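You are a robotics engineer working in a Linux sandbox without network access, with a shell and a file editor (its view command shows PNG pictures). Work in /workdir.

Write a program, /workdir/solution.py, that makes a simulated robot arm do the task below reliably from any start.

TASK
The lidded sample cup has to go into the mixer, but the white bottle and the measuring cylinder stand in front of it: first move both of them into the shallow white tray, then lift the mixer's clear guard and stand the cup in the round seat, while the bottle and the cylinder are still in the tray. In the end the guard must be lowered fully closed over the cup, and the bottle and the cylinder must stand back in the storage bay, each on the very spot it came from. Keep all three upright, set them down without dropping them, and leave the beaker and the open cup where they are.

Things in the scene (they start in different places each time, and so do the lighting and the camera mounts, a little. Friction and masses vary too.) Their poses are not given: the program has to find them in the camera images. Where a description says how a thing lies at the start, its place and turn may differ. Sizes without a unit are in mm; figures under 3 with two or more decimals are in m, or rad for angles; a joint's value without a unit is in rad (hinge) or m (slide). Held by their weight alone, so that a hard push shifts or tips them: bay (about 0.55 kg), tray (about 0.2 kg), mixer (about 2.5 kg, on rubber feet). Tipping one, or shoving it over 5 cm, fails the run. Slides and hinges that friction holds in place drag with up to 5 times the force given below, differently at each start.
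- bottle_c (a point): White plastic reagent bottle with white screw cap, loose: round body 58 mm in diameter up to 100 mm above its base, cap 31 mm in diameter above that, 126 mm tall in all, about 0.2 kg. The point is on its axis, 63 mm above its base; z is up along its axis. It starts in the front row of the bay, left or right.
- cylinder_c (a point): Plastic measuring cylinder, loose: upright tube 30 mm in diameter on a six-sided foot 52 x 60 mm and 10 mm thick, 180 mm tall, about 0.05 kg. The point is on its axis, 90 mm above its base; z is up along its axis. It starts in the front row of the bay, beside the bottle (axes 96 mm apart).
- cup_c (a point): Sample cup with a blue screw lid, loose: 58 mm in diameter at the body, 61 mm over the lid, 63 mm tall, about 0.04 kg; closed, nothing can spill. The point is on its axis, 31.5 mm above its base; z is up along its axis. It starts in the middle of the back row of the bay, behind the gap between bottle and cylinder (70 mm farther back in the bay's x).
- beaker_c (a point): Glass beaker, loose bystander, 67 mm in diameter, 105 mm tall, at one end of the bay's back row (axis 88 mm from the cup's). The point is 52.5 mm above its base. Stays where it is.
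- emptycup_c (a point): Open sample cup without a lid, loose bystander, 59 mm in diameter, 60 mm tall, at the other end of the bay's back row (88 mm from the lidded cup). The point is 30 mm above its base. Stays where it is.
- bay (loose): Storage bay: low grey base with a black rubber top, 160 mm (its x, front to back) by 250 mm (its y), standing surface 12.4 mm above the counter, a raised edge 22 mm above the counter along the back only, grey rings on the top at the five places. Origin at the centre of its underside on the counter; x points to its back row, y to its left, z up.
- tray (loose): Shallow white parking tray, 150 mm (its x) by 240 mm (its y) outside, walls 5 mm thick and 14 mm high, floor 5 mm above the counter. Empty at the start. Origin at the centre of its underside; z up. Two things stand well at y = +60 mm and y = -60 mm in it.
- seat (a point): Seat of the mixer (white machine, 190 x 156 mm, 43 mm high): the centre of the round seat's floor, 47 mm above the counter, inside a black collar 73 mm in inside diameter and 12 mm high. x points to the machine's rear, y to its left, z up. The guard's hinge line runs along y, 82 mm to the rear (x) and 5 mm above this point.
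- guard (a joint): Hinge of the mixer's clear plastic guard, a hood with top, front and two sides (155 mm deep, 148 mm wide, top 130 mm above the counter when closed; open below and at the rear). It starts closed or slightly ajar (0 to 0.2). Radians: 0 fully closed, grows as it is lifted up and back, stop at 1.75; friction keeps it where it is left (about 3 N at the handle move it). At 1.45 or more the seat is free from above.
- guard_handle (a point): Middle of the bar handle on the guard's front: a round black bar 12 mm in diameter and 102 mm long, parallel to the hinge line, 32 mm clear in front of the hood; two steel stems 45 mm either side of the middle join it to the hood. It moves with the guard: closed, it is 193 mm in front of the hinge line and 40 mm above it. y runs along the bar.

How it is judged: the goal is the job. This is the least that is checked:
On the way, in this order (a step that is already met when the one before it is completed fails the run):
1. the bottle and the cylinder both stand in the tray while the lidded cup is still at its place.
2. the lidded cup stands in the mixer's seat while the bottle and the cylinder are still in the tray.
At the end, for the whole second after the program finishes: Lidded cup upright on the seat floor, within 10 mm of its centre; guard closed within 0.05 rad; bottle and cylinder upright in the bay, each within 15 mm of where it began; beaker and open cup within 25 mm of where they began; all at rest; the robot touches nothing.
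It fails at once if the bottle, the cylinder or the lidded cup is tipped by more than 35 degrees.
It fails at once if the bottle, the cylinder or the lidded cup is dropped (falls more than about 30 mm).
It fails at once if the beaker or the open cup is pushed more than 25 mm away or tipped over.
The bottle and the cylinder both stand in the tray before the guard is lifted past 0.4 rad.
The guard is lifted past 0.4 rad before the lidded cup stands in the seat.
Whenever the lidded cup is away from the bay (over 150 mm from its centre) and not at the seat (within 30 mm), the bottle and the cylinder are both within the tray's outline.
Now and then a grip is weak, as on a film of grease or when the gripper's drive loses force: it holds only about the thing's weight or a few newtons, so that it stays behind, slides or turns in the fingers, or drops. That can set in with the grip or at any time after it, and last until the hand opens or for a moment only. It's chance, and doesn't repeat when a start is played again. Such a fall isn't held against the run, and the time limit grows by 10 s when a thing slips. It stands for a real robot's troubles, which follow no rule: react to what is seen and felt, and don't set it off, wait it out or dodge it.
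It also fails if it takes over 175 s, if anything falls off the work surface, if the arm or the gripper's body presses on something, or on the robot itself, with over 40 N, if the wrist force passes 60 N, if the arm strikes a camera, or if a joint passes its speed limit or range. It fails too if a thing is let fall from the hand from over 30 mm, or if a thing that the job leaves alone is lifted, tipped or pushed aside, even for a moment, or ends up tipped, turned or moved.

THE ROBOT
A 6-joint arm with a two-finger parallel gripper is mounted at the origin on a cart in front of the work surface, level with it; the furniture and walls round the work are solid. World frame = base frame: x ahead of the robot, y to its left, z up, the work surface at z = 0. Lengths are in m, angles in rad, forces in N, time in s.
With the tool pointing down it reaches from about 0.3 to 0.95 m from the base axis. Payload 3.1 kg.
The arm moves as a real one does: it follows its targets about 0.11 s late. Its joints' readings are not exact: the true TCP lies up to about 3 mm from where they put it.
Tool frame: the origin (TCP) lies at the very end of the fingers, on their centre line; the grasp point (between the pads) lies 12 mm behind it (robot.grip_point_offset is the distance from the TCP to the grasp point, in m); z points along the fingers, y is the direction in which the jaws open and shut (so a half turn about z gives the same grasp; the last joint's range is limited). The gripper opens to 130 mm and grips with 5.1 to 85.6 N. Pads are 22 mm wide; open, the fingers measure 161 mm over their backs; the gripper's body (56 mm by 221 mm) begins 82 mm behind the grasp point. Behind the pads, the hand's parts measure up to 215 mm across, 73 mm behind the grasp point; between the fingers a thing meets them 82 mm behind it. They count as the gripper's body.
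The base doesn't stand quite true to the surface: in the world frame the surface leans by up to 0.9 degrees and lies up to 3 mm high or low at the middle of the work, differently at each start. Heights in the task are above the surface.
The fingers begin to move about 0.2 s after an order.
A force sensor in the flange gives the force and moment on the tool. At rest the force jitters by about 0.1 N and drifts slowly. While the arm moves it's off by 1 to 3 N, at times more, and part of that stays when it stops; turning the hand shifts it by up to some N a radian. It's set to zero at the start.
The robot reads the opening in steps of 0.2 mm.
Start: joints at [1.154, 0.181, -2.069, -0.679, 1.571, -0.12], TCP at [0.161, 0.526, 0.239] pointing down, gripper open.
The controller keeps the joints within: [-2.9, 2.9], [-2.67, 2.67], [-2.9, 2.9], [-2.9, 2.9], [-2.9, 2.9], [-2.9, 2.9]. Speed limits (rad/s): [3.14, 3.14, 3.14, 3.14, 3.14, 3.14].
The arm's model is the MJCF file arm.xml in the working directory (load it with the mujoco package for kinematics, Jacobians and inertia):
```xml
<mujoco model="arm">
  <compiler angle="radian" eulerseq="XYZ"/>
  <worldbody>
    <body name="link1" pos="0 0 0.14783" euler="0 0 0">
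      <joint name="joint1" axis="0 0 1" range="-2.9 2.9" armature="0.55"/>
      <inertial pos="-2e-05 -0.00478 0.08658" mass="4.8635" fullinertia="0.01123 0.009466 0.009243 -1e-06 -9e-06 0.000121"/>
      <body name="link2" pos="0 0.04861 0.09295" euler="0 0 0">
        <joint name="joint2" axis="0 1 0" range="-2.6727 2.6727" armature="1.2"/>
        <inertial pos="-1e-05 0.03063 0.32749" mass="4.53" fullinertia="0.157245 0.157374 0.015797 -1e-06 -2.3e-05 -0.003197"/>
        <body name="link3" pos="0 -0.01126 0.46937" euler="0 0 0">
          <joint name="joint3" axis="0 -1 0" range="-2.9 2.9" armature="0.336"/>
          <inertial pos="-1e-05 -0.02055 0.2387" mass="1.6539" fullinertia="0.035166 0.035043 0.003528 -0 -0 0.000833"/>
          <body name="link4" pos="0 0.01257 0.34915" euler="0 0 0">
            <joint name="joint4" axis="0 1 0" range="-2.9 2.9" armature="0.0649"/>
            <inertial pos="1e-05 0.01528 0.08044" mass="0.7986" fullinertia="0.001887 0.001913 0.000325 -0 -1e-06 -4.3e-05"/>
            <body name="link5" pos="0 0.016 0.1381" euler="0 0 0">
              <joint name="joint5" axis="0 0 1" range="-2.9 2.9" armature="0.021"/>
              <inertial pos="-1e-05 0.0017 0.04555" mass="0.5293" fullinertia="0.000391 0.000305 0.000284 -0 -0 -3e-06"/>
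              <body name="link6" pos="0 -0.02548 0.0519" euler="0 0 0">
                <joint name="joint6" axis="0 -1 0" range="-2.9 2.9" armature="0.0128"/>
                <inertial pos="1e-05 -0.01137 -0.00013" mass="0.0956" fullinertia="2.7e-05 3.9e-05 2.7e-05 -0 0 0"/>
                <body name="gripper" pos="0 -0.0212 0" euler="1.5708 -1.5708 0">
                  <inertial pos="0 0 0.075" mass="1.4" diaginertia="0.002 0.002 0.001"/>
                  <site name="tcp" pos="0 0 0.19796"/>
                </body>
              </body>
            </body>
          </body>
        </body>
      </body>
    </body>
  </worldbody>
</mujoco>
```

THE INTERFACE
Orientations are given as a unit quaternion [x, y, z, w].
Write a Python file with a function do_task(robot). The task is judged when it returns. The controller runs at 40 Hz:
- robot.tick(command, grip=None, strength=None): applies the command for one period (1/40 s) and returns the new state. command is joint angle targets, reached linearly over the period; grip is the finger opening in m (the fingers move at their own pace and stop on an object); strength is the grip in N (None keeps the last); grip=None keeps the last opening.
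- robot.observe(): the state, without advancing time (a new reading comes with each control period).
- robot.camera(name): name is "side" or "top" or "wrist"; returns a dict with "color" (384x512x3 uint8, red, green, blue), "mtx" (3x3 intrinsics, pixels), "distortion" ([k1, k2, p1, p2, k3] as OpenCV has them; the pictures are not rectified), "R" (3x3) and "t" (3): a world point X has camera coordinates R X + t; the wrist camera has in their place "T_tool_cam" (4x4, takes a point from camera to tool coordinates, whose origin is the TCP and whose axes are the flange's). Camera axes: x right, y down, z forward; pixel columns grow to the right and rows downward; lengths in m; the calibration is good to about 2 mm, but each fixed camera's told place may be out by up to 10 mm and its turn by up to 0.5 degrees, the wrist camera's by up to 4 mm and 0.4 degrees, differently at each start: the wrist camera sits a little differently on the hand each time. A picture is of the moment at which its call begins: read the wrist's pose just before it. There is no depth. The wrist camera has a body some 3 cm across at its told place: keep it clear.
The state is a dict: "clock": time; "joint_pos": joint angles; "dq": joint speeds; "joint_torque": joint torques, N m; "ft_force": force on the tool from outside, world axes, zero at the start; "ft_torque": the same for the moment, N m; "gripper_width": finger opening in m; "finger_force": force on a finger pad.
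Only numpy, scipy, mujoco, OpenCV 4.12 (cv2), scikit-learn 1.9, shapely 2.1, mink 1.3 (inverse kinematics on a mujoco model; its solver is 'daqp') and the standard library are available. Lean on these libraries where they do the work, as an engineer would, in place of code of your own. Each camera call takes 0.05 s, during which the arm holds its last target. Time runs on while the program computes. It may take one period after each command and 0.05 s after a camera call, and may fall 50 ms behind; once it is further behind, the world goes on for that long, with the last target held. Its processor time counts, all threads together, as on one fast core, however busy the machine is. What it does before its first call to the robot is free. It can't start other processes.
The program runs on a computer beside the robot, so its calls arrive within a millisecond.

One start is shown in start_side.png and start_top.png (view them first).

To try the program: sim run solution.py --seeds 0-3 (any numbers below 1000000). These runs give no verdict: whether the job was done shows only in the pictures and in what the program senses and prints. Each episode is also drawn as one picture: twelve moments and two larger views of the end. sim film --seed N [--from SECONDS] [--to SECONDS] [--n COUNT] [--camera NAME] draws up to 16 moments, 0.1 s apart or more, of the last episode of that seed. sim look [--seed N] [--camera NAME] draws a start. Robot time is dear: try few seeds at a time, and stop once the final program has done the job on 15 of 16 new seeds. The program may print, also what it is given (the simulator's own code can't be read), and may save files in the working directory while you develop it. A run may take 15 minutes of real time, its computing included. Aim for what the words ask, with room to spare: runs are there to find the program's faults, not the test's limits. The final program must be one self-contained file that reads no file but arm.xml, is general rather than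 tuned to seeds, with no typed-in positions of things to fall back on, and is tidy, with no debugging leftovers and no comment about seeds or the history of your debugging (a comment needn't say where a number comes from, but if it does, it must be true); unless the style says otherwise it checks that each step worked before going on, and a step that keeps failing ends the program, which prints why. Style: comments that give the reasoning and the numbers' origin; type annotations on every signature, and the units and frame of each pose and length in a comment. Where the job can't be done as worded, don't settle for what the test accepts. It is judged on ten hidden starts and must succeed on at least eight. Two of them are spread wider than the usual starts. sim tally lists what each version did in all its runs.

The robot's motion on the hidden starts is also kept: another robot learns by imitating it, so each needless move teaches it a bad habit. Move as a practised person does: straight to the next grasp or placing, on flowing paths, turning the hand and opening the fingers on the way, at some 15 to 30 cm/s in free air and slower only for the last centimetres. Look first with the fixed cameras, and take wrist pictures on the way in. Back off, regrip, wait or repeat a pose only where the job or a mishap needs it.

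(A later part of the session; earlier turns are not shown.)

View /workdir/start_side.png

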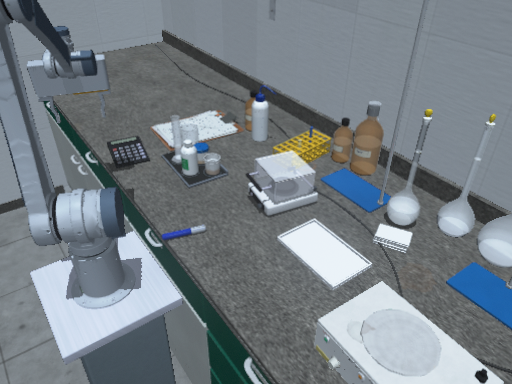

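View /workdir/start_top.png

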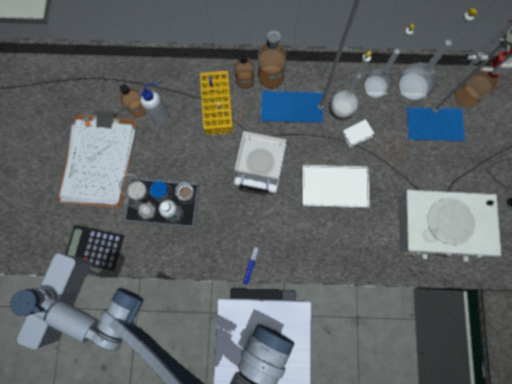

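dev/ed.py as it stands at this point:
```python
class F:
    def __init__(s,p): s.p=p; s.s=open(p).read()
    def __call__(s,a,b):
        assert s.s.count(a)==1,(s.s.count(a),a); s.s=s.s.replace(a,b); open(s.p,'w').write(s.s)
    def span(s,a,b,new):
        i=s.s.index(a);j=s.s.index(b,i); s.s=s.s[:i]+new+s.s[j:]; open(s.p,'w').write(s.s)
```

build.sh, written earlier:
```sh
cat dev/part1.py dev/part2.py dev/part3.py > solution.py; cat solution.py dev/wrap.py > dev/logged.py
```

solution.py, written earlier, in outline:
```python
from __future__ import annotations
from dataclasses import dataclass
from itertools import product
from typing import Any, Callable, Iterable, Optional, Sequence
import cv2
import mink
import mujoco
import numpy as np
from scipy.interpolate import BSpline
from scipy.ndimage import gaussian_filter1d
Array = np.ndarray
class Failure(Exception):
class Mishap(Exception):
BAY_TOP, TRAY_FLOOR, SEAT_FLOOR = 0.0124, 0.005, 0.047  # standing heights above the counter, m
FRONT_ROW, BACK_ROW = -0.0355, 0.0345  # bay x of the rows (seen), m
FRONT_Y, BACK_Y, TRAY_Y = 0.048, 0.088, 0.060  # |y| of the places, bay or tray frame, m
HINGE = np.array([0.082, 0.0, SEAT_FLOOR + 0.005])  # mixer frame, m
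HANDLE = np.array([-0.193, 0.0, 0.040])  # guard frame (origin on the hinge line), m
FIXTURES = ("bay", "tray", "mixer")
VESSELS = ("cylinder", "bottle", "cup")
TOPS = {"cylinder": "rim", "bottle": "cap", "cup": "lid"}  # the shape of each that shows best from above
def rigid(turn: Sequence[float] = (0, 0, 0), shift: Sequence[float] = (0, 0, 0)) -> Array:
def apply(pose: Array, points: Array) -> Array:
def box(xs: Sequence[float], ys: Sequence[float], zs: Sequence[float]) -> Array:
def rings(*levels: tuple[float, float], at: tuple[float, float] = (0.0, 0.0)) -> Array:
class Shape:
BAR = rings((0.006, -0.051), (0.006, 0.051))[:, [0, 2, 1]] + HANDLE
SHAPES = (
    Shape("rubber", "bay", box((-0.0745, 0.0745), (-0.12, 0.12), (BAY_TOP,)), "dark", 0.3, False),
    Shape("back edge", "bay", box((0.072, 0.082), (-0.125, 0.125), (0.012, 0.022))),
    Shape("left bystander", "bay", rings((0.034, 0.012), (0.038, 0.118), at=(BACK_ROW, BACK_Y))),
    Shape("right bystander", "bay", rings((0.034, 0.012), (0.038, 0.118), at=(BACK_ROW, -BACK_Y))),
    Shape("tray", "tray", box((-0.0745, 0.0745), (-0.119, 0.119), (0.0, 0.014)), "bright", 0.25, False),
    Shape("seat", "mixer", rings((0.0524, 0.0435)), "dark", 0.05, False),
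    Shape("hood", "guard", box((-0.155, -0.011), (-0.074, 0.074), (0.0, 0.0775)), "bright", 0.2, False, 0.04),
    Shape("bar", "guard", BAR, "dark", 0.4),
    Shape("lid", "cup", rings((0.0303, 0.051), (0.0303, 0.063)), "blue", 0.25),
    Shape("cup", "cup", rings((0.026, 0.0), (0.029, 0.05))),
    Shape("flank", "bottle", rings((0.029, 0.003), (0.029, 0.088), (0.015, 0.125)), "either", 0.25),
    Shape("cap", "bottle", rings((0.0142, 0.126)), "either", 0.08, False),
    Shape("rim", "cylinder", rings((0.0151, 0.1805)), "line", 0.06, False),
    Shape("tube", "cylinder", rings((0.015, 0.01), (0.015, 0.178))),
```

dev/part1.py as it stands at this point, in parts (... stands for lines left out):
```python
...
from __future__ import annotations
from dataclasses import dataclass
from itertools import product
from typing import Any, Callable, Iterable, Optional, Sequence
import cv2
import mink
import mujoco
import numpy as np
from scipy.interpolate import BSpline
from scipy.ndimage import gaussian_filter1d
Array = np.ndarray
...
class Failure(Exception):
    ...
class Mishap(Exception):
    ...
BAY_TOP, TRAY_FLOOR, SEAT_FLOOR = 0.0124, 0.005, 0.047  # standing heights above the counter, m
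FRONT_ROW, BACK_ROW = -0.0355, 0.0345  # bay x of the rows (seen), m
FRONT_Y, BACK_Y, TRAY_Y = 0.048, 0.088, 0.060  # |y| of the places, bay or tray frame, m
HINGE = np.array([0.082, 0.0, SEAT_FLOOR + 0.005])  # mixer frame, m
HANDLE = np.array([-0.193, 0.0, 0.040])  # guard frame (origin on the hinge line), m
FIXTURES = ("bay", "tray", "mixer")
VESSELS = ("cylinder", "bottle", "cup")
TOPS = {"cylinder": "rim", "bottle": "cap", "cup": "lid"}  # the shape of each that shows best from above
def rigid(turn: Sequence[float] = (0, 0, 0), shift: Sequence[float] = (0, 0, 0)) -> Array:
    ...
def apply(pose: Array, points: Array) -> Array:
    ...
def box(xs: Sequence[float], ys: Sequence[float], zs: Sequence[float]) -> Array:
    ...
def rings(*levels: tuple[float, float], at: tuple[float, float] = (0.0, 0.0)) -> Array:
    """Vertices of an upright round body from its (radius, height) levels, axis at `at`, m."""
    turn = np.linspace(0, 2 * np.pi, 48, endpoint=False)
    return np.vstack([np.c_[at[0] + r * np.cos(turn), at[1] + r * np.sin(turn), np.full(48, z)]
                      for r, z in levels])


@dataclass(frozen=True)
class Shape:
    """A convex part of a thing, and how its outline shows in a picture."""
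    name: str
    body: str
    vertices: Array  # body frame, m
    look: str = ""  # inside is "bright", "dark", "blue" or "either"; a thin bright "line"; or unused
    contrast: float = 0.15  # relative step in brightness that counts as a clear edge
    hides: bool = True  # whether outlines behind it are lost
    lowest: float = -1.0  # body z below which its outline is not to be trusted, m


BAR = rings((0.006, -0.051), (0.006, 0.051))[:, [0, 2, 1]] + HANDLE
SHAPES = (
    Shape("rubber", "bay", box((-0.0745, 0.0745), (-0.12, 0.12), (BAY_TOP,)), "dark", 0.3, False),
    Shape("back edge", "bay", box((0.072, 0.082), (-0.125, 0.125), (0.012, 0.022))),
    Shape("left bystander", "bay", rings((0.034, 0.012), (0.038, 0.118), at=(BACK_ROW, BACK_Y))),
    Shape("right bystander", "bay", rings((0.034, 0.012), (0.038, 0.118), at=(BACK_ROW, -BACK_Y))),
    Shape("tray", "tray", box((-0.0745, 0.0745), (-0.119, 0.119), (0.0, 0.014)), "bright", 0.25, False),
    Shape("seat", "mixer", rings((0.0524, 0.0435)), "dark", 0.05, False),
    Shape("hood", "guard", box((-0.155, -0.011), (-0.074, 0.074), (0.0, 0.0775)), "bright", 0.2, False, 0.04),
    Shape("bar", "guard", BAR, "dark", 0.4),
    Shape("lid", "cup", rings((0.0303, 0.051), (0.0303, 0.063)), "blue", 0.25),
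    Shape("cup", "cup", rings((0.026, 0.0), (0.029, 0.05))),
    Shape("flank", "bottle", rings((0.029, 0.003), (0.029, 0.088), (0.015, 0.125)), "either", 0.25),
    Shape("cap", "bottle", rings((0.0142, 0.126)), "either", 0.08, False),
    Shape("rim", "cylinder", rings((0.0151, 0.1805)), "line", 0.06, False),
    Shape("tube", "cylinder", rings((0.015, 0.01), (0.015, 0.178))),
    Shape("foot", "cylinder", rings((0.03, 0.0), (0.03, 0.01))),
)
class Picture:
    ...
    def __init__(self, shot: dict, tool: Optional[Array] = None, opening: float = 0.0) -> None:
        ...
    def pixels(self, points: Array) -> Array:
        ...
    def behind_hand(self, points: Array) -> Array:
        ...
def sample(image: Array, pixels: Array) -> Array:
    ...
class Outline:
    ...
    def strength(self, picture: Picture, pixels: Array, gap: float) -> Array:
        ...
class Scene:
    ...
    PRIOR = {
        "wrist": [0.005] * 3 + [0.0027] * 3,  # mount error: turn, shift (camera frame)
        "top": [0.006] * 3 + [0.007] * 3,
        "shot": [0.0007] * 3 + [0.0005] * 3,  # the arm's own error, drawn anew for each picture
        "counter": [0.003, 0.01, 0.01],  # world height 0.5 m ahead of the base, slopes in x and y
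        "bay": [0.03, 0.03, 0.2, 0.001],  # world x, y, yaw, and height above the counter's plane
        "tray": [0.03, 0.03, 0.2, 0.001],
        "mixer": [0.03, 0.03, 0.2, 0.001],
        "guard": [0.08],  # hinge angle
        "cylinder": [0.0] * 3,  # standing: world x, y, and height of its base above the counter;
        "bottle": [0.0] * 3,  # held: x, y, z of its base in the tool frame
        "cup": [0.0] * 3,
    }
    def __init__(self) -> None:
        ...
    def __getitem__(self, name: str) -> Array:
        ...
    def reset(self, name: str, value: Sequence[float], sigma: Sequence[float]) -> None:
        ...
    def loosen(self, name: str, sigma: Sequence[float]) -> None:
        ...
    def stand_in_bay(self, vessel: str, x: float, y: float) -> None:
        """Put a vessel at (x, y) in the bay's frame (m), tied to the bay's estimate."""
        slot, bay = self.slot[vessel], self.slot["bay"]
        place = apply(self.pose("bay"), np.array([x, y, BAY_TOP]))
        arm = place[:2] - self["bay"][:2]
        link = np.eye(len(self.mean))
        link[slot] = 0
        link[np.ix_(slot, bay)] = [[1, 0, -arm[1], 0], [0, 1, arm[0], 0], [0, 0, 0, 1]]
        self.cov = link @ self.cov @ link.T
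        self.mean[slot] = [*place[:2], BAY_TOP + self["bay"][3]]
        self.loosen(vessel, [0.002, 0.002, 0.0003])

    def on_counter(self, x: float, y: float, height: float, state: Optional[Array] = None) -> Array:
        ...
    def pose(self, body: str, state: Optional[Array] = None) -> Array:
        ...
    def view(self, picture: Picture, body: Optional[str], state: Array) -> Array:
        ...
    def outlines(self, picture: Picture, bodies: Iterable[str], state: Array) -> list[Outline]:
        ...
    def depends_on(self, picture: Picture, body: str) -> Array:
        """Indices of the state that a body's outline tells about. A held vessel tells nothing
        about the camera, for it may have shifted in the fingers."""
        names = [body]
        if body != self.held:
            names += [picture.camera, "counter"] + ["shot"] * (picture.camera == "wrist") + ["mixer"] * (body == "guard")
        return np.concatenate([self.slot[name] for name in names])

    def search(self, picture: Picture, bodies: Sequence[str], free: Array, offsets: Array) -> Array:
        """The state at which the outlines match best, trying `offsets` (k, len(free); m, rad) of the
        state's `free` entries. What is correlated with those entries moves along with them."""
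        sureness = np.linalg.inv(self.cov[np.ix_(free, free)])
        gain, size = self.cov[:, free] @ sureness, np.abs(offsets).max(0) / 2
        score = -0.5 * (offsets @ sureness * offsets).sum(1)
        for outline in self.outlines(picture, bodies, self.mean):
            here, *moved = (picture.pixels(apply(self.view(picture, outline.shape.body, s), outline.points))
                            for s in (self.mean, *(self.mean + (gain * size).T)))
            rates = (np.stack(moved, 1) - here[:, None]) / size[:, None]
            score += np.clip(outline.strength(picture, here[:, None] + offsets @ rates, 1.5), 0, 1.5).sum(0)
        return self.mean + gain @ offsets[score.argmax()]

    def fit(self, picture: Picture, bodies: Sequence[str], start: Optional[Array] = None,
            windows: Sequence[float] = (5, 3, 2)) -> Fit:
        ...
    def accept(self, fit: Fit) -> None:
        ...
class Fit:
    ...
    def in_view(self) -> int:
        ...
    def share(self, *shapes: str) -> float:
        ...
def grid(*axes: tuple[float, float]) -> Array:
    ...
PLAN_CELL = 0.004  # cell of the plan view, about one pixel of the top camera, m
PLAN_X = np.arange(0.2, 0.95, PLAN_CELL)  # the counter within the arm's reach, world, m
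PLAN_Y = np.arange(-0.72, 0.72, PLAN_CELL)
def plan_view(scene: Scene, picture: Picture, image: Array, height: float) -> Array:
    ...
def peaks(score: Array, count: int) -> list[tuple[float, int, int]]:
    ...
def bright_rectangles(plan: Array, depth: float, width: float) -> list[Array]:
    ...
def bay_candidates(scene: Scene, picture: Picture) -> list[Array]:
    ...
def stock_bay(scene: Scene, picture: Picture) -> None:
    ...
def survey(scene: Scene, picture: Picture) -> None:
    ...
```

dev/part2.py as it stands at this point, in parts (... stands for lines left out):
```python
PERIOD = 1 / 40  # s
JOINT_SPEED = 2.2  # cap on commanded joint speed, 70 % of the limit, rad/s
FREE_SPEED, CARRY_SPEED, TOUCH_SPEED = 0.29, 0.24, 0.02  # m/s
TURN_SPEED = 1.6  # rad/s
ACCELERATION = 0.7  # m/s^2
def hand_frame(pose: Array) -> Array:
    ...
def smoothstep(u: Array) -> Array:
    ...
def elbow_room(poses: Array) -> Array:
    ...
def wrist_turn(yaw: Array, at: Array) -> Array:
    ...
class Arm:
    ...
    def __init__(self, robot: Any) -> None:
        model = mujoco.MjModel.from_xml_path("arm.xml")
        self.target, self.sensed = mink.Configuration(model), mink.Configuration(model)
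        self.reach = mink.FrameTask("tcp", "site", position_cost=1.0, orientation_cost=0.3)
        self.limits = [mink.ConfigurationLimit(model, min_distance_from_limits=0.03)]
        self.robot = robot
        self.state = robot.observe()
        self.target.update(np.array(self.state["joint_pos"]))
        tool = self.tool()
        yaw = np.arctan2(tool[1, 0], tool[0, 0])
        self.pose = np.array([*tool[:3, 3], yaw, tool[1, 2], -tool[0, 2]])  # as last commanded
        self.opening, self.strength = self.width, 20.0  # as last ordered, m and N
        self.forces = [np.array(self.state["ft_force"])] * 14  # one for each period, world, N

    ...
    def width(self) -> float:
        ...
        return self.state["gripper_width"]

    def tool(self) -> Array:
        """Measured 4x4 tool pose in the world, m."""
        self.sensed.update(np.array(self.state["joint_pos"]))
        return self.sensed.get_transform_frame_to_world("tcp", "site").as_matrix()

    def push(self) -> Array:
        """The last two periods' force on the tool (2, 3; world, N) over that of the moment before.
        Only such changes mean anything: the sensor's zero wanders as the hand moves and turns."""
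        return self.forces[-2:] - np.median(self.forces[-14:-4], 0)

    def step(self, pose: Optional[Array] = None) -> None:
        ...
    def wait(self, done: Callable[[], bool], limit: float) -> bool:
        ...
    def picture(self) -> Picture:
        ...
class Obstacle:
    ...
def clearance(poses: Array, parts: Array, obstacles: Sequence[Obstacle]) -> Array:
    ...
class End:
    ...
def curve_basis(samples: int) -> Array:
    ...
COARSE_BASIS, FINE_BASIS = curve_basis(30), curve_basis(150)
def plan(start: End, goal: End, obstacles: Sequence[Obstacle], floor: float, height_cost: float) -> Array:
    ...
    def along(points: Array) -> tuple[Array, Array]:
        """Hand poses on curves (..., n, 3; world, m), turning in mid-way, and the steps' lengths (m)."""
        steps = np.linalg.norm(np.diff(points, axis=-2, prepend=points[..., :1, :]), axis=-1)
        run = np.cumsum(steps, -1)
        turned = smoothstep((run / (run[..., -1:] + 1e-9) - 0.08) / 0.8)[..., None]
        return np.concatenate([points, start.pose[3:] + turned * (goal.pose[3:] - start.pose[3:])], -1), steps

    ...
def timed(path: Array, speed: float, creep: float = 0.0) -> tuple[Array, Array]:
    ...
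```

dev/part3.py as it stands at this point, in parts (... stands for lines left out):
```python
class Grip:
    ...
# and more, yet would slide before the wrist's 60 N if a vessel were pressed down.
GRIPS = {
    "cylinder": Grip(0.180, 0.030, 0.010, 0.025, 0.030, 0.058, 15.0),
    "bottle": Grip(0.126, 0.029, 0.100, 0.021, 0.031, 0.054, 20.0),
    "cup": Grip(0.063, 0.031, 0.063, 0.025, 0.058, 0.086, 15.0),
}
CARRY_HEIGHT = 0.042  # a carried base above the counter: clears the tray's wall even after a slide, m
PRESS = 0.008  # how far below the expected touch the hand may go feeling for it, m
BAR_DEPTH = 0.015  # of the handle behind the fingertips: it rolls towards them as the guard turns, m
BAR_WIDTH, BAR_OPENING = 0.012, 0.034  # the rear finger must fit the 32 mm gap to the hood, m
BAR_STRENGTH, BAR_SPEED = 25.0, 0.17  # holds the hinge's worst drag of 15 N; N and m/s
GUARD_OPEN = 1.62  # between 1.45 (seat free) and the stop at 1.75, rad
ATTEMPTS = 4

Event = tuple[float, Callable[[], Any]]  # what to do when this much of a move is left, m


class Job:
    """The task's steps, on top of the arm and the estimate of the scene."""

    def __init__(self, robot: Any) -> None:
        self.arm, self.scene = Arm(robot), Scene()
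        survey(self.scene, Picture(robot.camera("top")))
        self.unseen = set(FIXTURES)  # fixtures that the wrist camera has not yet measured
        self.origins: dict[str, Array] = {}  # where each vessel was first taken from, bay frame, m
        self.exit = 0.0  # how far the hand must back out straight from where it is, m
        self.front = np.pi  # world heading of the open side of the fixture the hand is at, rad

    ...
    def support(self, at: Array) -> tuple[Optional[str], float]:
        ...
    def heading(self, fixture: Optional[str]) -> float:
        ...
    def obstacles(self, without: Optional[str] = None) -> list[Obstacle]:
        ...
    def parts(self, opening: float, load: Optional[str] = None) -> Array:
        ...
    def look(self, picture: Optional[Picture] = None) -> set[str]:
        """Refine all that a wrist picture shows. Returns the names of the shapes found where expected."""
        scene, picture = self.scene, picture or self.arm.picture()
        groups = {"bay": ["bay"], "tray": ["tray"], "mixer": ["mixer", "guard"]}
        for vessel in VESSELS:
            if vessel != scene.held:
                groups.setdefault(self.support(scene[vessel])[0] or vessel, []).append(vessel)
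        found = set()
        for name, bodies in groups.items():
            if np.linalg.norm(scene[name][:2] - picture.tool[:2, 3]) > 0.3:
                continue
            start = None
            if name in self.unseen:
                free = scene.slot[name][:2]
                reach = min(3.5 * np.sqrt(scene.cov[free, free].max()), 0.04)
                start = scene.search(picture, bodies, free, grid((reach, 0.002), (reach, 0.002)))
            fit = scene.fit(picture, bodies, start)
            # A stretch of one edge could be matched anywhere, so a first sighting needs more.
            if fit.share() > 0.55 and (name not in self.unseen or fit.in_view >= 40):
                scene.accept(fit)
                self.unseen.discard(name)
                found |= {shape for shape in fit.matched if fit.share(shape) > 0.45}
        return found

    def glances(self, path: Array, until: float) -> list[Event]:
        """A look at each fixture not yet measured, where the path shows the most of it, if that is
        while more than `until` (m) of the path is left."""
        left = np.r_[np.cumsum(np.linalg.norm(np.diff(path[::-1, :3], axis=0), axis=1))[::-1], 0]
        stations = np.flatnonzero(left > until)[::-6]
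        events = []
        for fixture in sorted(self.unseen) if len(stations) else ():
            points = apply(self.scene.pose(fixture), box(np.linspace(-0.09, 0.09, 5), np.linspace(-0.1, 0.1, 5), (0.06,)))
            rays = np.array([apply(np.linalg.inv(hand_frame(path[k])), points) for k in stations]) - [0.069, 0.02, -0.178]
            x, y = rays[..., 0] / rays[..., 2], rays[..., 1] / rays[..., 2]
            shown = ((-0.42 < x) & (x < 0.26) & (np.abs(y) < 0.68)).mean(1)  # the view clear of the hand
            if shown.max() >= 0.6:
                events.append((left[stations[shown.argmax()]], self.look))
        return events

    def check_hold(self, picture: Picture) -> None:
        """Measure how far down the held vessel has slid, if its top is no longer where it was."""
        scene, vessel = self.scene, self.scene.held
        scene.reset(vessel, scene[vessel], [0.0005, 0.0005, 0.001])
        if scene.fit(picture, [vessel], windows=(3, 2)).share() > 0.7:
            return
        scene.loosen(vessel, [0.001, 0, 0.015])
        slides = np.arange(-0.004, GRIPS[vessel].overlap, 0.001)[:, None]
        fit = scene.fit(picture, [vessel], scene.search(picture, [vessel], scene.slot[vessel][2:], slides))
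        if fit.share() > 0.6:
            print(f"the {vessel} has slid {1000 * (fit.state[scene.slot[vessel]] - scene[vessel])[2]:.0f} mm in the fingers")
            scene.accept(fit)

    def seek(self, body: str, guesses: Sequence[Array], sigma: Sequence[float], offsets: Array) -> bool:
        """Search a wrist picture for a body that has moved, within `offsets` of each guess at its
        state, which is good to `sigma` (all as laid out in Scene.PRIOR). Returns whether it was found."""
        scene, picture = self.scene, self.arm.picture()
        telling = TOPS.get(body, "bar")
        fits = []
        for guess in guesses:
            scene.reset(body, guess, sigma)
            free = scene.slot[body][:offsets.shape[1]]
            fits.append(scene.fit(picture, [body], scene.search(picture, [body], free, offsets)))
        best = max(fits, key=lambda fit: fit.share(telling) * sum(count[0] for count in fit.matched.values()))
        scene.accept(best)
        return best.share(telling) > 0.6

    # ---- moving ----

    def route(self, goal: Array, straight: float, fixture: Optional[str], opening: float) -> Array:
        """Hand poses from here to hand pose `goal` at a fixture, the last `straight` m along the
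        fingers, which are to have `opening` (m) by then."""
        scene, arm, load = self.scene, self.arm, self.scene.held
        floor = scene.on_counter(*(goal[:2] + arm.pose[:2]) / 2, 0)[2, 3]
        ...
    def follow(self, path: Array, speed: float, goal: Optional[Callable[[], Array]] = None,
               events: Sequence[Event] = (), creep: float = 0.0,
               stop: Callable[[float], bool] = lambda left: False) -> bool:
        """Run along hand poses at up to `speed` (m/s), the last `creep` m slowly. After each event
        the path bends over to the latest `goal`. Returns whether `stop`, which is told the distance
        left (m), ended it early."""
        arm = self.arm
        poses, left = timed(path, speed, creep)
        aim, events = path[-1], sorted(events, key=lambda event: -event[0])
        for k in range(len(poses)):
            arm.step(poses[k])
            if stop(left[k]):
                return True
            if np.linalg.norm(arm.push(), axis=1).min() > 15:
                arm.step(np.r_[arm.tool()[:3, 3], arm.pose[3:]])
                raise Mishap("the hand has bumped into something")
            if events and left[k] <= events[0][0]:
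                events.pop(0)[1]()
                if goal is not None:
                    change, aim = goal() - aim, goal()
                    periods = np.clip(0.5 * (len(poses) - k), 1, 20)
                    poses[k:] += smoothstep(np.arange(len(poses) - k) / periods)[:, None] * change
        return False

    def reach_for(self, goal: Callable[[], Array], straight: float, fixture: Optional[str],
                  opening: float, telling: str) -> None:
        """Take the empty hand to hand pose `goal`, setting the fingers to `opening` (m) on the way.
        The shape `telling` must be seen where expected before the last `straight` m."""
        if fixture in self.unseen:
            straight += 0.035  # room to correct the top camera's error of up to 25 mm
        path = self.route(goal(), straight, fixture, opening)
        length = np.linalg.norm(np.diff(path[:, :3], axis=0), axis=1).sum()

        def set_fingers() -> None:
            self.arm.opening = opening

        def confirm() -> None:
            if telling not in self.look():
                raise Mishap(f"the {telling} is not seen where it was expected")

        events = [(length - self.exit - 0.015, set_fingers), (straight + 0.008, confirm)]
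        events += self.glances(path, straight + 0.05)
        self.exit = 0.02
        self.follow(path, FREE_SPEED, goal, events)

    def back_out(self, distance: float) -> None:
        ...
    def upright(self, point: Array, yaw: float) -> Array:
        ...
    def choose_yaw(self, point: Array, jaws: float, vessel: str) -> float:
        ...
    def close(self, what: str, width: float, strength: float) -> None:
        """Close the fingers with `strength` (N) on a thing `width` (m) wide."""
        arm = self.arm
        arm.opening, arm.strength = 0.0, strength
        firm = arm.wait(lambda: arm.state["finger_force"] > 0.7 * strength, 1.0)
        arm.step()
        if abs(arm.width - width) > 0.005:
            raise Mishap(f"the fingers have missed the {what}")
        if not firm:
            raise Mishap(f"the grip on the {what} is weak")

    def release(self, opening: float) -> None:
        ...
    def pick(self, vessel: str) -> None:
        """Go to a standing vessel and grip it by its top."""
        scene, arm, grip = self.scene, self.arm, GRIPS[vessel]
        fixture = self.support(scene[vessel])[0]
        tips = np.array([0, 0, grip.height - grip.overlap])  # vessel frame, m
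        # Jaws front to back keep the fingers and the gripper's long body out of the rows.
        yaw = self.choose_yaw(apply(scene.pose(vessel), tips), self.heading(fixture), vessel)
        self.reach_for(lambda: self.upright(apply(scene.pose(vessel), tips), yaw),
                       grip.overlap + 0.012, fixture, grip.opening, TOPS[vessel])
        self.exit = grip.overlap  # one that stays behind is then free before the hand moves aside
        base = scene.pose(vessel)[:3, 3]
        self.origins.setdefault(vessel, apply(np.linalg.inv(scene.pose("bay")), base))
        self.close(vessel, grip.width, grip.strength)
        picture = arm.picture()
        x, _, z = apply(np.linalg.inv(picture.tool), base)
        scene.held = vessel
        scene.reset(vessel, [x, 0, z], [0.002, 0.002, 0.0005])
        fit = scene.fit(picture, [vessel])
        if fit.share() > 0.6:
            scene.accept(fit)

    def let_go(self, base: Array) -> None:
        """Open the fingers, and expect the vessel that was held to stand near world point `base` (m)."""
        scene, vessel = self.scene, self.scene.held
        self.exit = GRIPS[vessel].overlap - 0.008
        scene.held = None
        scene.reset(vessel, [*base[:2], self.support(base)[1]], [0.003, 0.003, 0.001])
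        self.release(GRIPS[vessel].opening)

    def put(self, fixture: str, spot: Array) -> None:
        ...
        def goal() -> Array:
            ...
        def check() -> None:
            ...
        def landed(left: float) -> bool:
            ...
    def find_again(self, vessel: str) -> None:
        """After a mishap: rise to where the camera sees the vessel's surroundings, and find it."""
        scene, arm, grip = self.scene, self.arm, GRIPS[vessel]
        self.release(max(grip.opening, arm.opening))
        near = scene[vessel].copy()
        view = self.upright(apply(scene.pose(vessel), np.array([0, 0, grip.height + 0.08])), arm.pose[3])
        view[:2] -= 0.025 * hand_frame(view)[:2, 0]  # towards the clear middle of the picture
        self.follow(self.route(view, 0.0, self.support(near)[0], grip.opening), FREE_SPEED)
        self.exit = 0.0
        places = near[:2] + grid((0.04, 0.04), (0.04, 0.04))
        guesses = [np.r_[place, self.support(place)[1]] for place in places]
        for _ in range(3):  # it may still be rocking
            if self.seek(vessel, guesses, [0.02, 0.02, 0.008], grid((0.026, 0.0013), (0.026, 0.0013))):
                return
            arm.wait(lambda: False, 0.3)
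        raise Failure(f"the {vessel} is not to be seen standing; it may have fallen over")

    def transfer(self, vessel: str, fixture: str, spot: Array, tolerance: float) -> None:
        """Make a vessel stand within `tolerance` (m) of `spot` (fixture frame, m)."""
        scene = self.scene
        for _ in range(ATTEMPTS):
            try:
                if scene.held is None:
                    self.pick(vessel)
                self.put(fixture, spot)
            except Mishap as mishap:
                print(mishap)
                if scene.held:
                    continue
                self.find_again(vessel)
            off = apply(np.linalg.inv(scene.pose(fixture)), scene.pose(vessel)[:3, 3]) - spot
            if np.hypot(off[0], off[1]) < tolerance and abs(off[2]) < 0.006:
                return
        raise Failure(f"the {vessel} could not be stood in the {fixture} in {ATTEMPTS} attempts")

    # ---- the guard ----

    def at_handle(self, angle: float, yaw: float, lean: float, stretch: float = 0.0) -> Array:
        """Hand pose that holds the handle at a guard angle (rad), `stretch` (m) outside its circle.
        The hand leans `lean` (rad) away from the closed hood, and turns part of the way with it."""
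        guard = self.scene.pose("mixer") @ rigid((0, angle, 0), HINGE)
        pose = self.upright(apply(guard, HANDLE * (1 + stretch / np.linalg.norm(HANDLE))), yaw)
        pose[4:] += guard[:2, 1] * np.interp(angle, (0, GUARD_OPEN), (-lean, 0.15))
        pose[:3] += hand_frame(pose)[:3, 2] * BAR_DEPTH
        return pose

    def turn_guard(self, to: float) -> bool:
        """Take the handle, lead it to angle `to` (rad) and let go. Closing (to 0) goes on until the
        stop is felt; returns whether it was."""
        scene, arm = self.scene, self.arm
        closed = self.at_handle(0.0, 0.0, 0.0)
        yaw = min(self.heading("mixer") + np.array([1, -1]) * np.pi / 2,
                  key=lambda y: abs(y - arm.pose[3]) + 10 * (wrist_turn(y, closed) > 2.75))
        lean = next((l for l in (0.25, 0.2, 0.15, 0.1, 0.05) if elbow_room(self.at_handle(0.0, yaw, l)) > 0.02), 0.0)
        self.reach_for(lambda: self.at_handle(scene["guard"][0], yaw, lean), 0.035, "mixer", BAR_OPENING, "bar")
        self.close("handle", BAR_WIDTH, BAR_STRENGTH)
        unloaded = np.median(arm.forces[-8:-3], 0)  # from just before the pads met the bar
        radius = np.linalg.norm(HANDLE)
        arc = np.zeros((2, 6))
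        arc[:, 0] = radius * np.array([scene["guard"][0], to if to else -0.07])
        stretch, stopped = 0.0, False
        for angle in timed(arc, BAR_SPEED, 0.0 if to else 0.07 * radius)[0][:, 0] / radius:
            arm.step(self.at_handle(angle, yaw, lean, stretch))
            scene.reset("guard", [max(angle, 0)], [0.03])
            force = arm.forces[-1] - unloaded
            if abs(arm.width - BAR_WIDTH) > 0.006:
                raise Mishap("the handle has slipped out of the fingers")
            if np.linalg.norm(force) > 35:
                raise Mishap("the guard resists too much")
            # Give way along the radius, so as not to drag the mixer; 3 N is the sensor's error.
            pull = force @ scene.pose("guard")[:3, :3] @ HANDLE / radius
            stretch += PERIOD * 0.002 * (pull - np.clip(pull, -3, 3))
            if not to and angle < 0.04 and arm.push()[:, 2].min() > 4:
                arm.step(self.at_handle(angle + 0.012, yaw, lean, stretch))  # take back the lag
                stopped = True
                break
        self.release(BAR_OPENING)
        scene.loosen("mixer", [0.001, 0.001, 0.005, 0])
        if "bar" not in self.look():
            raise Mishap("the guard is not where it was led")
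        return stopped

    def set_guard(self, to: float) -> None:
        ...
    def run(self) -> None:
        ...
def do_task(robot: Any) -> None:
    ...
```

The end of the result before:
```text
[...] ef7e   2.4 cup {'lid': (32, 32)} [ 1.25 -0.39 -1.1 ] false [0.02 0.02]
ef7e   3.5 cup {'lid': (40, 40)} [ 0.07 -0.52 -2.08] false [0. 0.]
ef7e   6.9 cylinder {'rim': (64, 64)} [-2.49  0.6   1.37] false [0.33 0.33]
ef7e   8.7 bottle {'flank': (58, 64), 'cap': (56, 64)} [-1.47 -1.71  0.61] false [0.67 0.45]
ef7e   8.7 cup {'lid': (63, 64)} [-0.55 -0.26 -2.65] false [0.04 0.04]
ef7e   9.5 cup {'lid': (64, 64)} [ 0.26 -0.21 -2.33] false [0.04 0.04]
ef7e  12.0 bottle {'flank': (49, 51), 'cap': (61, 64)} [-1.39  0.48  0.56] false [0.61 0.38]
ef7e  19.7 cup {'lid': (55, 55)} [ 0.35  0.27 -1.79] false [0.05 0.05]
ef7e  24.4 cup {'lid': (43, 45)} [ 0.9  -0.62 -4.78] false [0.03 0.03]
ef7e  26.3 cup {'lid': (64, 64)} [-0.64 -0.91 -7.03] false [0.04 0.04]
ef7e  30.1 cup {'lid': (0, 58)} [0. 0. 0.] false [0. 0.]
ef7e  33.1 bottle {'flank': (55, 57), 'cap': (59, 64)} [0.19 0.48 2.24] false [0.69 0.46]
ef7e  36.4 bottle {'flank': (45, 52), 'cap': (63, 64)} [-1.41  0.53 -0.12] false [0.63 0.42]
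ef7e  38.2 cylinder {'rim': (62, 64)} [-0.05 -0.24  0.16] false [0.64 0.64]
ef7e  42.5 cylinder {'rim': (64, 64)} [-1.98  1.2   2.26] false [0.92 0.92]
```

```bash
cd /workdir; python - <<'E'
import sys;sys.path.insert(0,'dev')
from ed import F
r=F('dev/part1.py')
r("rings((0.0303, 0.051), (0.0303, 0.063))","rings((0.03, 0.051), (0.03, 0.063))")
r.span('''        """Indices of the state that a body's''',"        return np.concatenate",'''        """Indices of the state that move a body in the picture."""
        names = [picture.camera, body]
        if body != self.held:
            names += ["counter"] + ["shot"] * (picture.camera == "wrist") + ["mixer"] * (body == "guard")
''')
r.span("    def search(","            rates = (np.stack",'''    def search(self, picture: Picture, bodies: Sequence[str], free: Array, offsets: Array,
               start: Optional[Array] = None) -> Array:
        """The state at which the outlines match best, trying `offsets` (k, len(free); m, rad) of the
        state's `free` entries. From the estimate, what is correlated with them moves along; from
        the `start` that another search has left, nothing else does."""
        sureness = np.linalg.inv(self.cov[np.ix_(free, free)])
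        gain = self.cov[:, free] @ sureness if start is None else np.eye(len(start))[:, free]
        start, size = self.mean if start is None else start, np.abs(offsets).max(0) / 2
        score = -0.5 * (offsets @ sureness * offsets).sum(1)
        for outline in self.outlines(picture, bodies, start):
            here, *moved = (picture.pixels(apply(self.view(picture, outline.shape.body, s), outline.points))
                            for s in (start, *(start + (gain * size).T)))
''')
r("return self.mean + gain @ offsets","return start + gain @ offsets")
r("self.loosen(vessel, [0.002, 0.002, 0.0003])","self.loosen(vessel, [0.003, 0.003, 0.0003])")
r=F('dev/part3.py')
r("PRESS = 0.008 ","PRESS = 0.009 ")
r("self.unseen = set(FIXTURES)  # fixtures that the wrist camera has not yet measured","self.unseen = {*FIXTURES, *VESSELS}  # what the wrist camera has not yet measured where it is")
r.span("        for vessel in VESSELS:\n            if vessel != scene.held:","    def glances",'''        for vessel in VESSELS:
            fixture = self.support(scene[vessel])[0]
            # The lid's colour is lost behind the lowered hood.
            if vessel != scene.held and (fixture != "mixer" or scene["guard"][0] > 1.2):
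                groups.setdefault(fixture or vessel, []).append(vessel)
        found = set()
        for name, bodies in groups.items():
            if np.linalg.norm(scene[name][:2] - picture.tool[:2, 3]) > 0.3:
                continue
            start, first_sight = scene.mean, name in self.unseen and name in FIXTURES
            if first_sight:
                free = scene.slot[name][:2]
                reach = min(3.5 * np.sqrt(scene.cov[free, free].max()), 0.04)
                start = scene.search(picture, bodies, free, grid((reach, 0.002), (reach, 0.002)))
            for vessel in (v for v in VESSELS if v in bodies and v in self.unseen):
                start = scene.search(picture, [vessel], scene.slot[vessel][:2], NEARBY, start)
            fit = scene.fit(picture, bodies, start)
            # A stretch of one edge could be matched anywhere, so a first sighting needs more.
            if fit.share() > 0.55 and fit.in_view >= (40 if first_sight else 16):
                scene.accept(fit)
                found |= {shape for shape in fit.matched if fit.share(shape) > 0.55}
                self.unseen -= {name} & set(FIXTURES) | {v for v in bodies if TOPS.get(v) in found}
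        return found

''')
r("for fixture in sorted(self.unseen) if len(stations) else ():","for fixture in (f for f in FIXTURES if f in self.unseen and len(stations)):")
r("ATTEMPTS = 4\n","ATTEMPTS = 4\nNEARBY = grid((0.009, 0.001), (0.009, 0.001))  # offsets in x and y at which a vessel is sought, m\n")
r('''        if fit.share() > 0.6:
            print(f"the {vessel} has slid {1000 * (fit.state[scene.slot[vessel]] - scene[vessel])[2]:.0f} mm in the fingers")
''','''        slide = (fit.state[scene.slot[vessel]] - scene[vessel])[2]
        if fit.share() > 0.7 and slide > 0.002:
            print(f"the {vessel} has slid {1000 * slide:.0f} mm in the fingers")
''')
r.span("        telling = TOPS.get(body","    # ---- moving",'''        fits = []
        for guess in guesses:
            scene.reset(body, guess, sigma)
            free = scene.slot[body][:offsets.shape[1]]
            fit = scene.fit(picture, [body], scene.search(picture, [body], free, offsets))
            # A ring of the wrong size fits too, but only at the wrong height.
            plausible = (np.abs(fit.state[scene.slot[body]] - guess) < 2.5 * np.array(sigma)).all()
            if plausible and fit.in_view >= 30 and fit.share(TOPS.get(body, "bar")) > 0.7:
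                fits.append(fit)
        scene.reset(body, guesses[len(guesses) // 2], sigma)
        if fits:
            scene.accept(max(fits, key=lambda fit: fit.share() ** 3 * fit.in_view))
        return bool(fits)

''')
r("        arm = self.arm\n        poses, left = timed","        arm = self.arm\n        arm.forget_forces()\n        poses, left = timed")
r('''opening: float, telling: str) -> None:''','''opening: float, telling: Sequence[str]) -> None:''')
r("The shape `telling` must be seen","One of the shapes `telling` must be seen")
r('''            if telling not in self.look():
                raise Mishap(f"the {telling} is''','''            if self.look().isdisjoint(telling):
                raise Mishap(f"the {telling[0]} is''')
r("fixture, grip.opening, TOPS[vessel])","fixture, grip.opening, [TOPS[vessel]])")
r('BAR_OPENING, "bar")','BAR_OPENING, ["bar", "hood"])')
r('''if "bar" not in self.look():''','''if self.look().isdisjoint(["bar", "hood"]):''')
r('''        scene.reset(vessel, [x, 0, z], [0.002, 0.002, 0.0005])
        fit = scene.fit(picture, [vessel])
        if fit.share() > 0.6:''','''        # The fingers centre it in the tool's y, so this picture also tells the camera's place.
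        scene.reset(vessel, [x, 0, z], [0.003, 0.003, 0.001])
        start = scene.search(picture, [vessel], scene.slot[vessel][:2], NEARBY)
        scene.reset(vessel, [x, 0, z], [0.002, 0.0004, 0.001])
        fit = scene.fit(picture, [vessel], start)
        if fit.share() > 0.7:''')
r("        scene.held = None\n","        scene.held = None\n        self.unseen.add(vessel)\n")
r("[0.02, 0.02, 0.008]","[0.02, 0.02, 0.006]")
r("and abs(off[2]) < 0.006","and off[2] < 0.006")
r.span("    def at_handle","        pose[4:] += guard",'''    def at_handle(self, angle: float, yaw: float, lean: float, give: Array = np.zeros(3)) -> Array:
        """Hand pose that holds the handle at a guard angle (rad), off its middle by `give` (guard
        frame, m). The hand leans `lean` (rad) away from the closed hood, and turns partly with it."""
        guard = self.scene.pose("mixer") @ rigid((0, angle, 0), HINGE)
        pose = self.upright(apply(guard, HANDLE + give), yaw)
''')
r("        stretch, stopped = 0.0, False\n","        fixed = np.array([HANDLE / radius, (0, 1, 0)])  # the two directions in which the hinge is rigid\n        give, stopped = np.zeros(3), False\n")
r("self.at_handle(angle, yaw, lean, stretch)","self.at_handle(angle, yaw, lean, give)")
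r("yaw, lean, stretch))  # take","yaw, lean, give))  # take")
r.span("            # Give way along the radius","            if not to and angle",'''            # Give way there at 2 mm/s per N, so as not to drag the mixer; 3 N is the sensor's error.
            pull = fixed @ scene.pose("guard")[:3, :3].T @ force
            give += PERIOD * 0.002 * (pull - np.clip(pull, -3, 3)) @ fixed
''')
r=F('dev/part2.py')
r('''        self.forces = [np.array(self.state["ft_force"])] * 14  # one for each period, world, N
''','''        self.forces: list[Array] = []  # one for each period, world, N
        self.forget_forces()
''')
r("    def push(self)",'''    def forget_forces(self) -> None:
        """Start the record of forces afresh, so that a load just let go of is not taken for the zero."""
        self.forces = [np.array(self.state["ft_force"])] * 14

    def push(self)''')
E
sh dev/build.sh
cat > dev/mock.py <<'E'
"""Kinematic mock: perfect sight, perfect tracking; exercises planning and IK only."""
import sys;sys.path[:0]=['dev','.']
import solution as S,numpy as np,shapely,time,pickle
from shapely import affinity
class Rob:
    def __init__(s): s.q=np.array([1.154,0.181,-2.069,-0.679,1.571,-0.12]);s.w=.13;s.t=0;s.Q=[];s.ff=0;s.thing=0
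    def observe(s): return dict(joint_pos=s.q,gripper_width=s.w,ft_force=np.zeros(3),finger_force=s.ff,clock=s.t)
    def tick(s,q,g,f):
        s.q=q;s.t+=.025;s.Q.append(q);s.w=max(g,s.thing) if g==0 else g;s.ff=f*(g==0);return s.observe()
    def camera(s,n): return None
def layout(rng,k):
    while 1:
        slots=[(.48,.33),(.6,.02),(.47,-.26)];o=rng.permutation(3);L={};ps=[]
        for n,i,yr,h in zip(S.FIXTURES,o,(.45,.2,.22),((.08,.125),(.075,.12),(.115,.08))):
            p=np.array(slots[i])+rng.uniform(-1,1,2)*[.075*k,.08*k];y=rng.uniform(-yr,yr)*k;L[n]=[*p,y,0]
            ps.append(affinity.translate(affinity.rotate(shapely.box(-h[0],-h[1],h[0],h[1]),y,use_radians=True),*p))
        if min(ps[i].distance(ps[j]) for i in range(3) for j in range(i))>.025: return L
def run(seed,k):
    rng=np.random.default_rng(seed);L=layout(rng,k);rob=Rob();info=[]
    def survey(sc,p):
        for n in L: sc.reset(n,L[n],[.001]*4)
        sc.reset('guard',[rng.uniform(0,.2)],[.01]);s=rng.choice([-1,1])
        sc.stand_in_bay('bottle',S.FRONT_ROW,s*.048);sc.stand_in_bay('cylinder',S.FRONT_ROW,-s*.048);sc.stand_in_bay('cup',S.BACK_ROW,0)
    class P:
        def __init__(s,c,tool=None,w=0): s.tool=tool
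    S.survey=survey;S.Picture=P
    S.Scene.search=lambda s,*a,**k:s.mean;S.Scene.fit=lambda s,*a,**k:S.Fit(s.mean,s.cov,{n:(64,64) for n in('rim','cap','lid','bar')})
    class J(S.Job):
        def close(s,what,w,f): rob.thing=w;super().close(what,w,f)
        def let_go(s,b): super().let_go(b)
        def route(s,goal,st,fx,op):
            t=time.process_time();p=super().route(goal,st,fx,op);t=time.process_time()-t
            ld=s.scene.held;c=p[20:-40];n=len(c);parts=np.where(np.linspace(0,1,n)[:,None,None]<.4,s.parts(max(s.arm.width,s.arm.opening),ld),s.parts(op,ld))
            g=S.clearance(c,parts,s.obstacles());l=np.linalg.norm(np.diff(p[:,:3],axis=0),axis=1).sum()
            info.append((g.min(),l/np.linalg.norm(p[-1,:3]-p[0,:3]),abs(p[-1,3]-p[0,3]),p[:,2].max()-(s.scene[ld][2] if ld else 9),p[:,0].min() if len(info) else 1,t));return p
    try: J(rob).run();res='ok'
    except (S.Failure,S.Mishap) as e: res=str(e)
    Q=np.array(rob.Q);I=np.array(info)
    print(seed,res,'t %.0f q3 %.2f q6 %.2f dq %.1f | gap %.0f(%d) detour %.1f(%d) turn %.1f carry %.2f(%d) xmin %.2f cpu %.3f'%(rob.t,Q[:,2].min(),np.abs(Q[:,5]).max(),np.abs(np.diff(Q,axis=0)).max()*40,I[:,0].min()*1e3,I[:,0].argmin(),I[:,1].max(),I[:,1].argmax(),I[:,2].sum(),I[:,3].max(),I[:,3].argmax(),I[:,4].min(),I[:,5].max()),'' if res=='ok' else {k:np.round(v[:3],2).tolist() for k,v in L.items()})
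for s in range(int(sys.argv[1]),int(sys.argv[2])): run(s,float(sys.argv[3]))
E
for i in 0 1 2 3; do OMP_NUM_THREADS=1 python dev/mock.py $((i*15)) $((i*15+15)) 1.35 > /tmp/m$i.txt 2>&1 & done; wait; cat /tmp/m?.txt
```

```text
0 ok t 55 q3 -2.79 q6 2.73 dq 1.5 | gap -6(1) detour 1.9(8) turn 10.2 carry 0.19(6) xmin 0.25 cpu 0.016 
1 ok t 49 q3 -2.73 q6 2.75 dq 1.6 | gap -6(1) detour 1.7(7) turn 8.0 carry 0.15(3) xmin 0.27 cpu 0.013 
2 ok t 44 q3 -2.63 q6 2.50 dq 1.4 | gap -6(1) detour 1.7(7) turn 6.6 carry 0.08(6) xmin 0.33 cpu 0.015 
3 ok t 42 q3 -2.56 q6 1.98 dq 1.4 | gap -6(1) detour 1.9(6) turn 6.4 carry 0.08(6) xmin 0.34 cpu 0.013 
4 ok t 48 q3 -2.87 q6 2.59 dq 1.7 | gap -6(1) detour 1.7(7) turn 6.4 carry 0.20(1) xmin 0.26 cpu 0.013 
5 ok t 43 q3 -2.87 q6 2.39 dq 1.8 | gap -6(1) detour 1.7(7) turn 6.2 carry 0.09(6) xmin 0.23 cpu 0.013 
6 ok t 45 q3 -2.80 q6 2.09 dq 1.9 | gap -6(1) detour 1.7(7) turn 6.6 carry 0.15(3) xmin 0.29 cpu 0.013 
7 ok t 47 q3 -2.59 q6 2.54 dq 1.4 | gap -6(1) detour 2.2(6) turn 7.3 carry 0.08(6) xmin 0.42 cpu 0.014 
8 ok t 41 q3 -2.80 q6 2.20 dq 1.6 | gap -6(1) detour 1.7(7) turn 5.8 carry 0.08(6) xmin 0.29 cpu 0.013 
9 ok t 50 q3 -2.72 q6 2.76 dq 1.6 | gap -6(1) detour 1.7(7) turn 5.8 carry 0.09(1) xmin 0.27 cpu 0.013 
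10 ok t 46 q3 -2.73 q6 2.81 dq 1.4 | gap -6(1) detour 1.9(9) turn 8.8 carry 0.15(3) xmin 0.31 cpu 0.012 
11 no clear path to [0.395 0.364 0.11 ] t 29 q3 -2.87 q6 2.38 dq 1.6 | gap -6(1) detour 1.7(6) turn 4.2 carry 0.12(6) xmin 0.29 cpu 0.013 {'bay': [0.6, 0.04, -0.57], 'tray': [0.41, 0.42, -0.23], 'mixer': [0.4, -0.16, 0.07]}
12 ok t 44 q3 -2.81 q6 2.48 dq 1.5 | gap -6(1) detour 1.7(7) turn 5.3 carry 0.08(6) xmin 0.25 cpu 0.012 
13 ok t 42 q3 -2.79 q6 2.10 dq 1.5 | gap -6(1) detour 1.7(7) turn 4.7 carry 0.08(6) xmin 0.23 cpu 0.013 
14 ok t 48 q3 -2.73 q6 2.82 dq 1.5 | gap -6(1) detour 2.1(6) turn 5.6 carry 0.15(6) xmin 0.28 cpu 0.013 
15 ok t 48 q3 -2.74 q6 2.53 dq 1.4 | gap -6(1) detour 2.3(6) turn 6.7 carry 0.09(1) xmin 0.34 cpu 0.016 
16 ok t 41 q3 -2.70 q6 2.72 dq 1.3 | gap -6(1) detour 1.7(7) turn 6.7 carry 0.08(6) xmin 0.33 cpu 0.013 
17 ok t 45 q3 -2.82 q6 2.54 dq 1.5 | gap -6(1) detour 1.7(7) turn 6.6 carry 0.09(6) xmin 0.22 cpu 0.015 
18 ok t 47 q3 -2.59 q6 2.14 dq 1.4 | gap -6(1) detour 1.7(7) turn 7.7 carry 0.08(6) xmin 0.40 cpu 0.013 
19 ok t 47 q3 -2.74 q6 2.58 dq 1.4 | gap -6(1) detour 1.8(6) turn 4.6 carry 0.15(6) xmin 0.30 cpu 0.013 
20 ok t 44 q3 -2.78 q6 2.38 dq 1.5 | gap -6(1) detour 1.7(7) turn 5.6 carry 0.08(6) xmin 0.34 cpu 0.013 
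21 no clear path to [0.504 0.374 0.11 ] t 29 q3 -2.87 q6 2.43 dq 1.7 | gap -6(1) detour 1.7(6) turn 5.4 carry 0.12(6) xmin 0.28 cpu 0.012 {'bay': [0.62, 0.07, -0.5], 'tray': [0.51, 0.43, -0.04], 'mixer': [0.39, -0.16, 0.1]}
22 ok t 47 q3 -2.78 q6 2.53 dq 1.3 | gap -6(1) detour 1.7(7) turn 4.3 carry 0.08(6) xmin 0.30 cpu 0.013 
23 ok t 48 q3 -2.67 q6 1.91 dq 1.5 | gap -6(1) detour 1.7(7) turn 6.5 carry 0.08(6) xmin 0.27 cpu 0.013 
24 ok t 42 q3 -2.79 q6 2.56 dq 1.7 | gap -6(1) detour 1.7(7) turn 6.3 carry 0.08(6) xmin 0.22 cpu 0.013 
25 ok t 40 q3 -2.80 q6 2.74 dq 1.3 | gap -6(1) detour 1.7(7) turn 5.6 carry 0.08(6) xmin 0.32 cpu 0.013 
26 ok t 52 q3 -2.76 q6 2.86 dq 1.3 | gap -6(1) detour 1.7(7) turn 4.9 carry 0.20(1) xmin 0.25 cpu 0.013 
27 ok t 43 q3 -2.78 q6 2.58 dq 1.4 | gap -6(1) detour 1.7(7) turn 5.4 carry 0.08(6) xmin 0.22 cpu 0.013 
28 ok t 45 q3 -2.78 q6 2.64 dq 1.4 | gap -6(1) detour 1.7(7) turn 9.2 carry 0.09(6) xmin 0.35 cpu 0.013 
29 ok t 45 q3 -2.76 q6 2.42 dq 1.5 | gap -6(1) detour 1.7(7) turn 7.7 carry 0.09(6) xmin 0.38 cpu 0.013 
30 ok t 44 q3 -2.80 q6 2.77 dq 1.6 | gap -6(1) detour 2.1(9) turn 6.2 carry 0.20(1) xmin 0.24 cpu 0.016 
31 ok t 40 q3 -2.77 q6 2.43 dq 1.3 | gap -6(1) detour 1.7(7) turn 7.8 carry 0.08(6) xmin 0.34 cpu 0.014 
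32 ok t 47 q3 -2.69 q6 2.14 dq 1.5 | gap -6(1) detour 1.7(7) turn 7.6 carry 0.08(6) xmin 0.35 cpu 0.015 
33 ok t 49 q3 -2.70 q6 2.14 dq 1.4 | gap -6(1) detour 1.7(7) turn 4.8 carry 0.08(6) xmin 0.33 cpu 0.013 
34 ok t 39 q3 -2.71 q6 2.39 dq 1.4 | gap -6(1) detour 1.7(7) turn 4.9 carry 0.08(6) xmin 0.37 cpu 0.013 
35 ok t 47 q3 -2.66 q6 2.28 dq 1.4 | gap -6(1) detour 1.8(6) turn 8.1 carry 0.12(6) xmin 0.27 cpu 0.013 
36 ok t 47 q3 -2.67 q6 2.15 dq 1.4 | gap -6(1) detour 1.7(7) turn 4.7 carry 0.15(6) xmin 0.32 cpu 0.013 
37 ok t 44 q3 -2.76 q6 2.51 dq 1.6 | gap -6(1) detour 1.7(7) turn 7.4 carry 0.08(6) xmin 0.20 cpu 0.015 
38 ok t 47 q3 -2.79 q6 2.52 dq 1.3 | gap -6(1) detour 1.7(7) turn 5.3 carry 0.08(6) xmin 0.31 cpu 0.014 
39 ok t 42 q3 -2.70 q6 2.39 dq 1.5 | gap -6(1) detour 1.7(7) turn 6.9 carry 0.08(6) xmin 0.32 cpu 0.013 
40 ok t 42 q3 -2.80 q6 2.73 dq 1.7 | gap -6(1) detour 1.7(7) turn 7.9 carry 0.08(6) xmin 0.27 cpu 0.012 
41 ok t 44 q3 -2.78 q6 2.70 dq 1.5 | gap -6(1) detour 1.7(7) turn 5.8 carry 0.08(6) xmin 0.28 cpu 0.013 
42 ok t 49 q3 -2.80 q6 2.40 dq 1.5 | gap -6(1) detour 1.7(7) turn 5.7 carry 0.27(1) xmin 0.30 cpu 0.013 
43 ok t 42 q3 -2.76 q6 2.69 dq 1.4 | gap -6(1) detour 1.7(7) turn 6.9 carry 0.08(6) xmin 0.32 cpu 0.013 
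44 ok t 45 q3 -2.77 q6 2.54 dq 1.3 | gap -6(1) detour 1.7(7) turn 11.2 carry 0.12(6) xmin 0.25 cpu 0.012 
45 ok t 45 q3 -2.80 q6 2.72 dq 1.5 | gap -6(1) detour 1.9(9) turn 5.1 carry 0.15(3) xmin 0.32 cpu 0.016 
46 ok t 41 q3 -2.78 q6 2.73 dq 1.4 | gap -6(1) detour 1.7(7) turn 5.9 carry 0.08(6) xmin 0.31 cpu 0.013 
47 ok t 46 q3 -2.72 q6 2.09 dq 1.4 | gap -6(1) detour 1.7(7) turn 6.3 carry 0.15(3) xmin 0.38 cpu 0.015 
48 ok t 50 q3 -2.67 q6 2.41 dq 1.4 | gap -6(1) detour 1.9(6) turn 10.8 carry 0.08(6) xmin 0.38 cpu 0.013 
49 ok t 50 q3 -2.77 q6 2.72 dq 1.5 | gap -6(1) detour 1.8(8) turn 5.3 carry 0.15(11) xmin 0.31 cpu 0.012 
50 ok t 44 q3 -2.64 q6 2.09 dq 1.6 | gap -6(1) detour 1.7(7) turn 9.4 carry 0.08(6) xmin 0.38 cpu 0.013 
51 ok t 42 q3 -2.81 q6 2.57 dq 1.7 | gap -6(1) detour 1.7(7) turn 4.5 carry 0.12(6) xmin 0.19 cpu 0.013 
52 ok t 51 q3 -2.80 q6 2.57 dq 1.5 | gap -6(1) detour 1.7(7) turn 5.4 carry 0.09(6) xmin 0.28 cpu 0.014 
53 ok t 48 q3 -2.59 q6 2.25 dq 1.4 | gap -6(1) detour 1.8(6) turn 8.3 carry 0.15(6) xmin 0.31 cpu 0.013 
54 ok t 49 q3 -2.50 q6 1.75 dq 1.4 | gap -6(1) detour 1.7(7) turn 10.4 carry 0.08(6) xmin 0.40 cpu 0.019 
55 ok t 40 q3 -2.77 q6 2.28 dq 1.5 | gap -6(1) detour 1.7(7) turn 6.0 carry 0.08(6) xmin 0.24 cpu 0.013 
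56 ok t 45 q3 -2.79 q6 2.33 dq 1.5 | gap -6(1) detour 2.1(6) turn 7.5 carry 0.30(6) xmin 0.28 cpu 0.012 
57 ok t 49 q3 -2.66 q6 2.38 dq 1.4 | gap -6(1) detour 1.7(7) turn 4.1 carry 0.08(6) xmin 0.30 cpu 0.013 
58 ok t 44 q3 -2.68 q6 2.39 dq 1.4 | gap -6(1) detour 2.0(6) turn 5.3 carry 0.15(6) xmin 0.33 cpu 0.014 
59 ok t 48 q3 -2.59 q6 2.45 dq 1.4 | gap -6(1) detour 1.9(6) turn 6.1 carry 0.08(6) xmin 0.40 cpu 0.013
```

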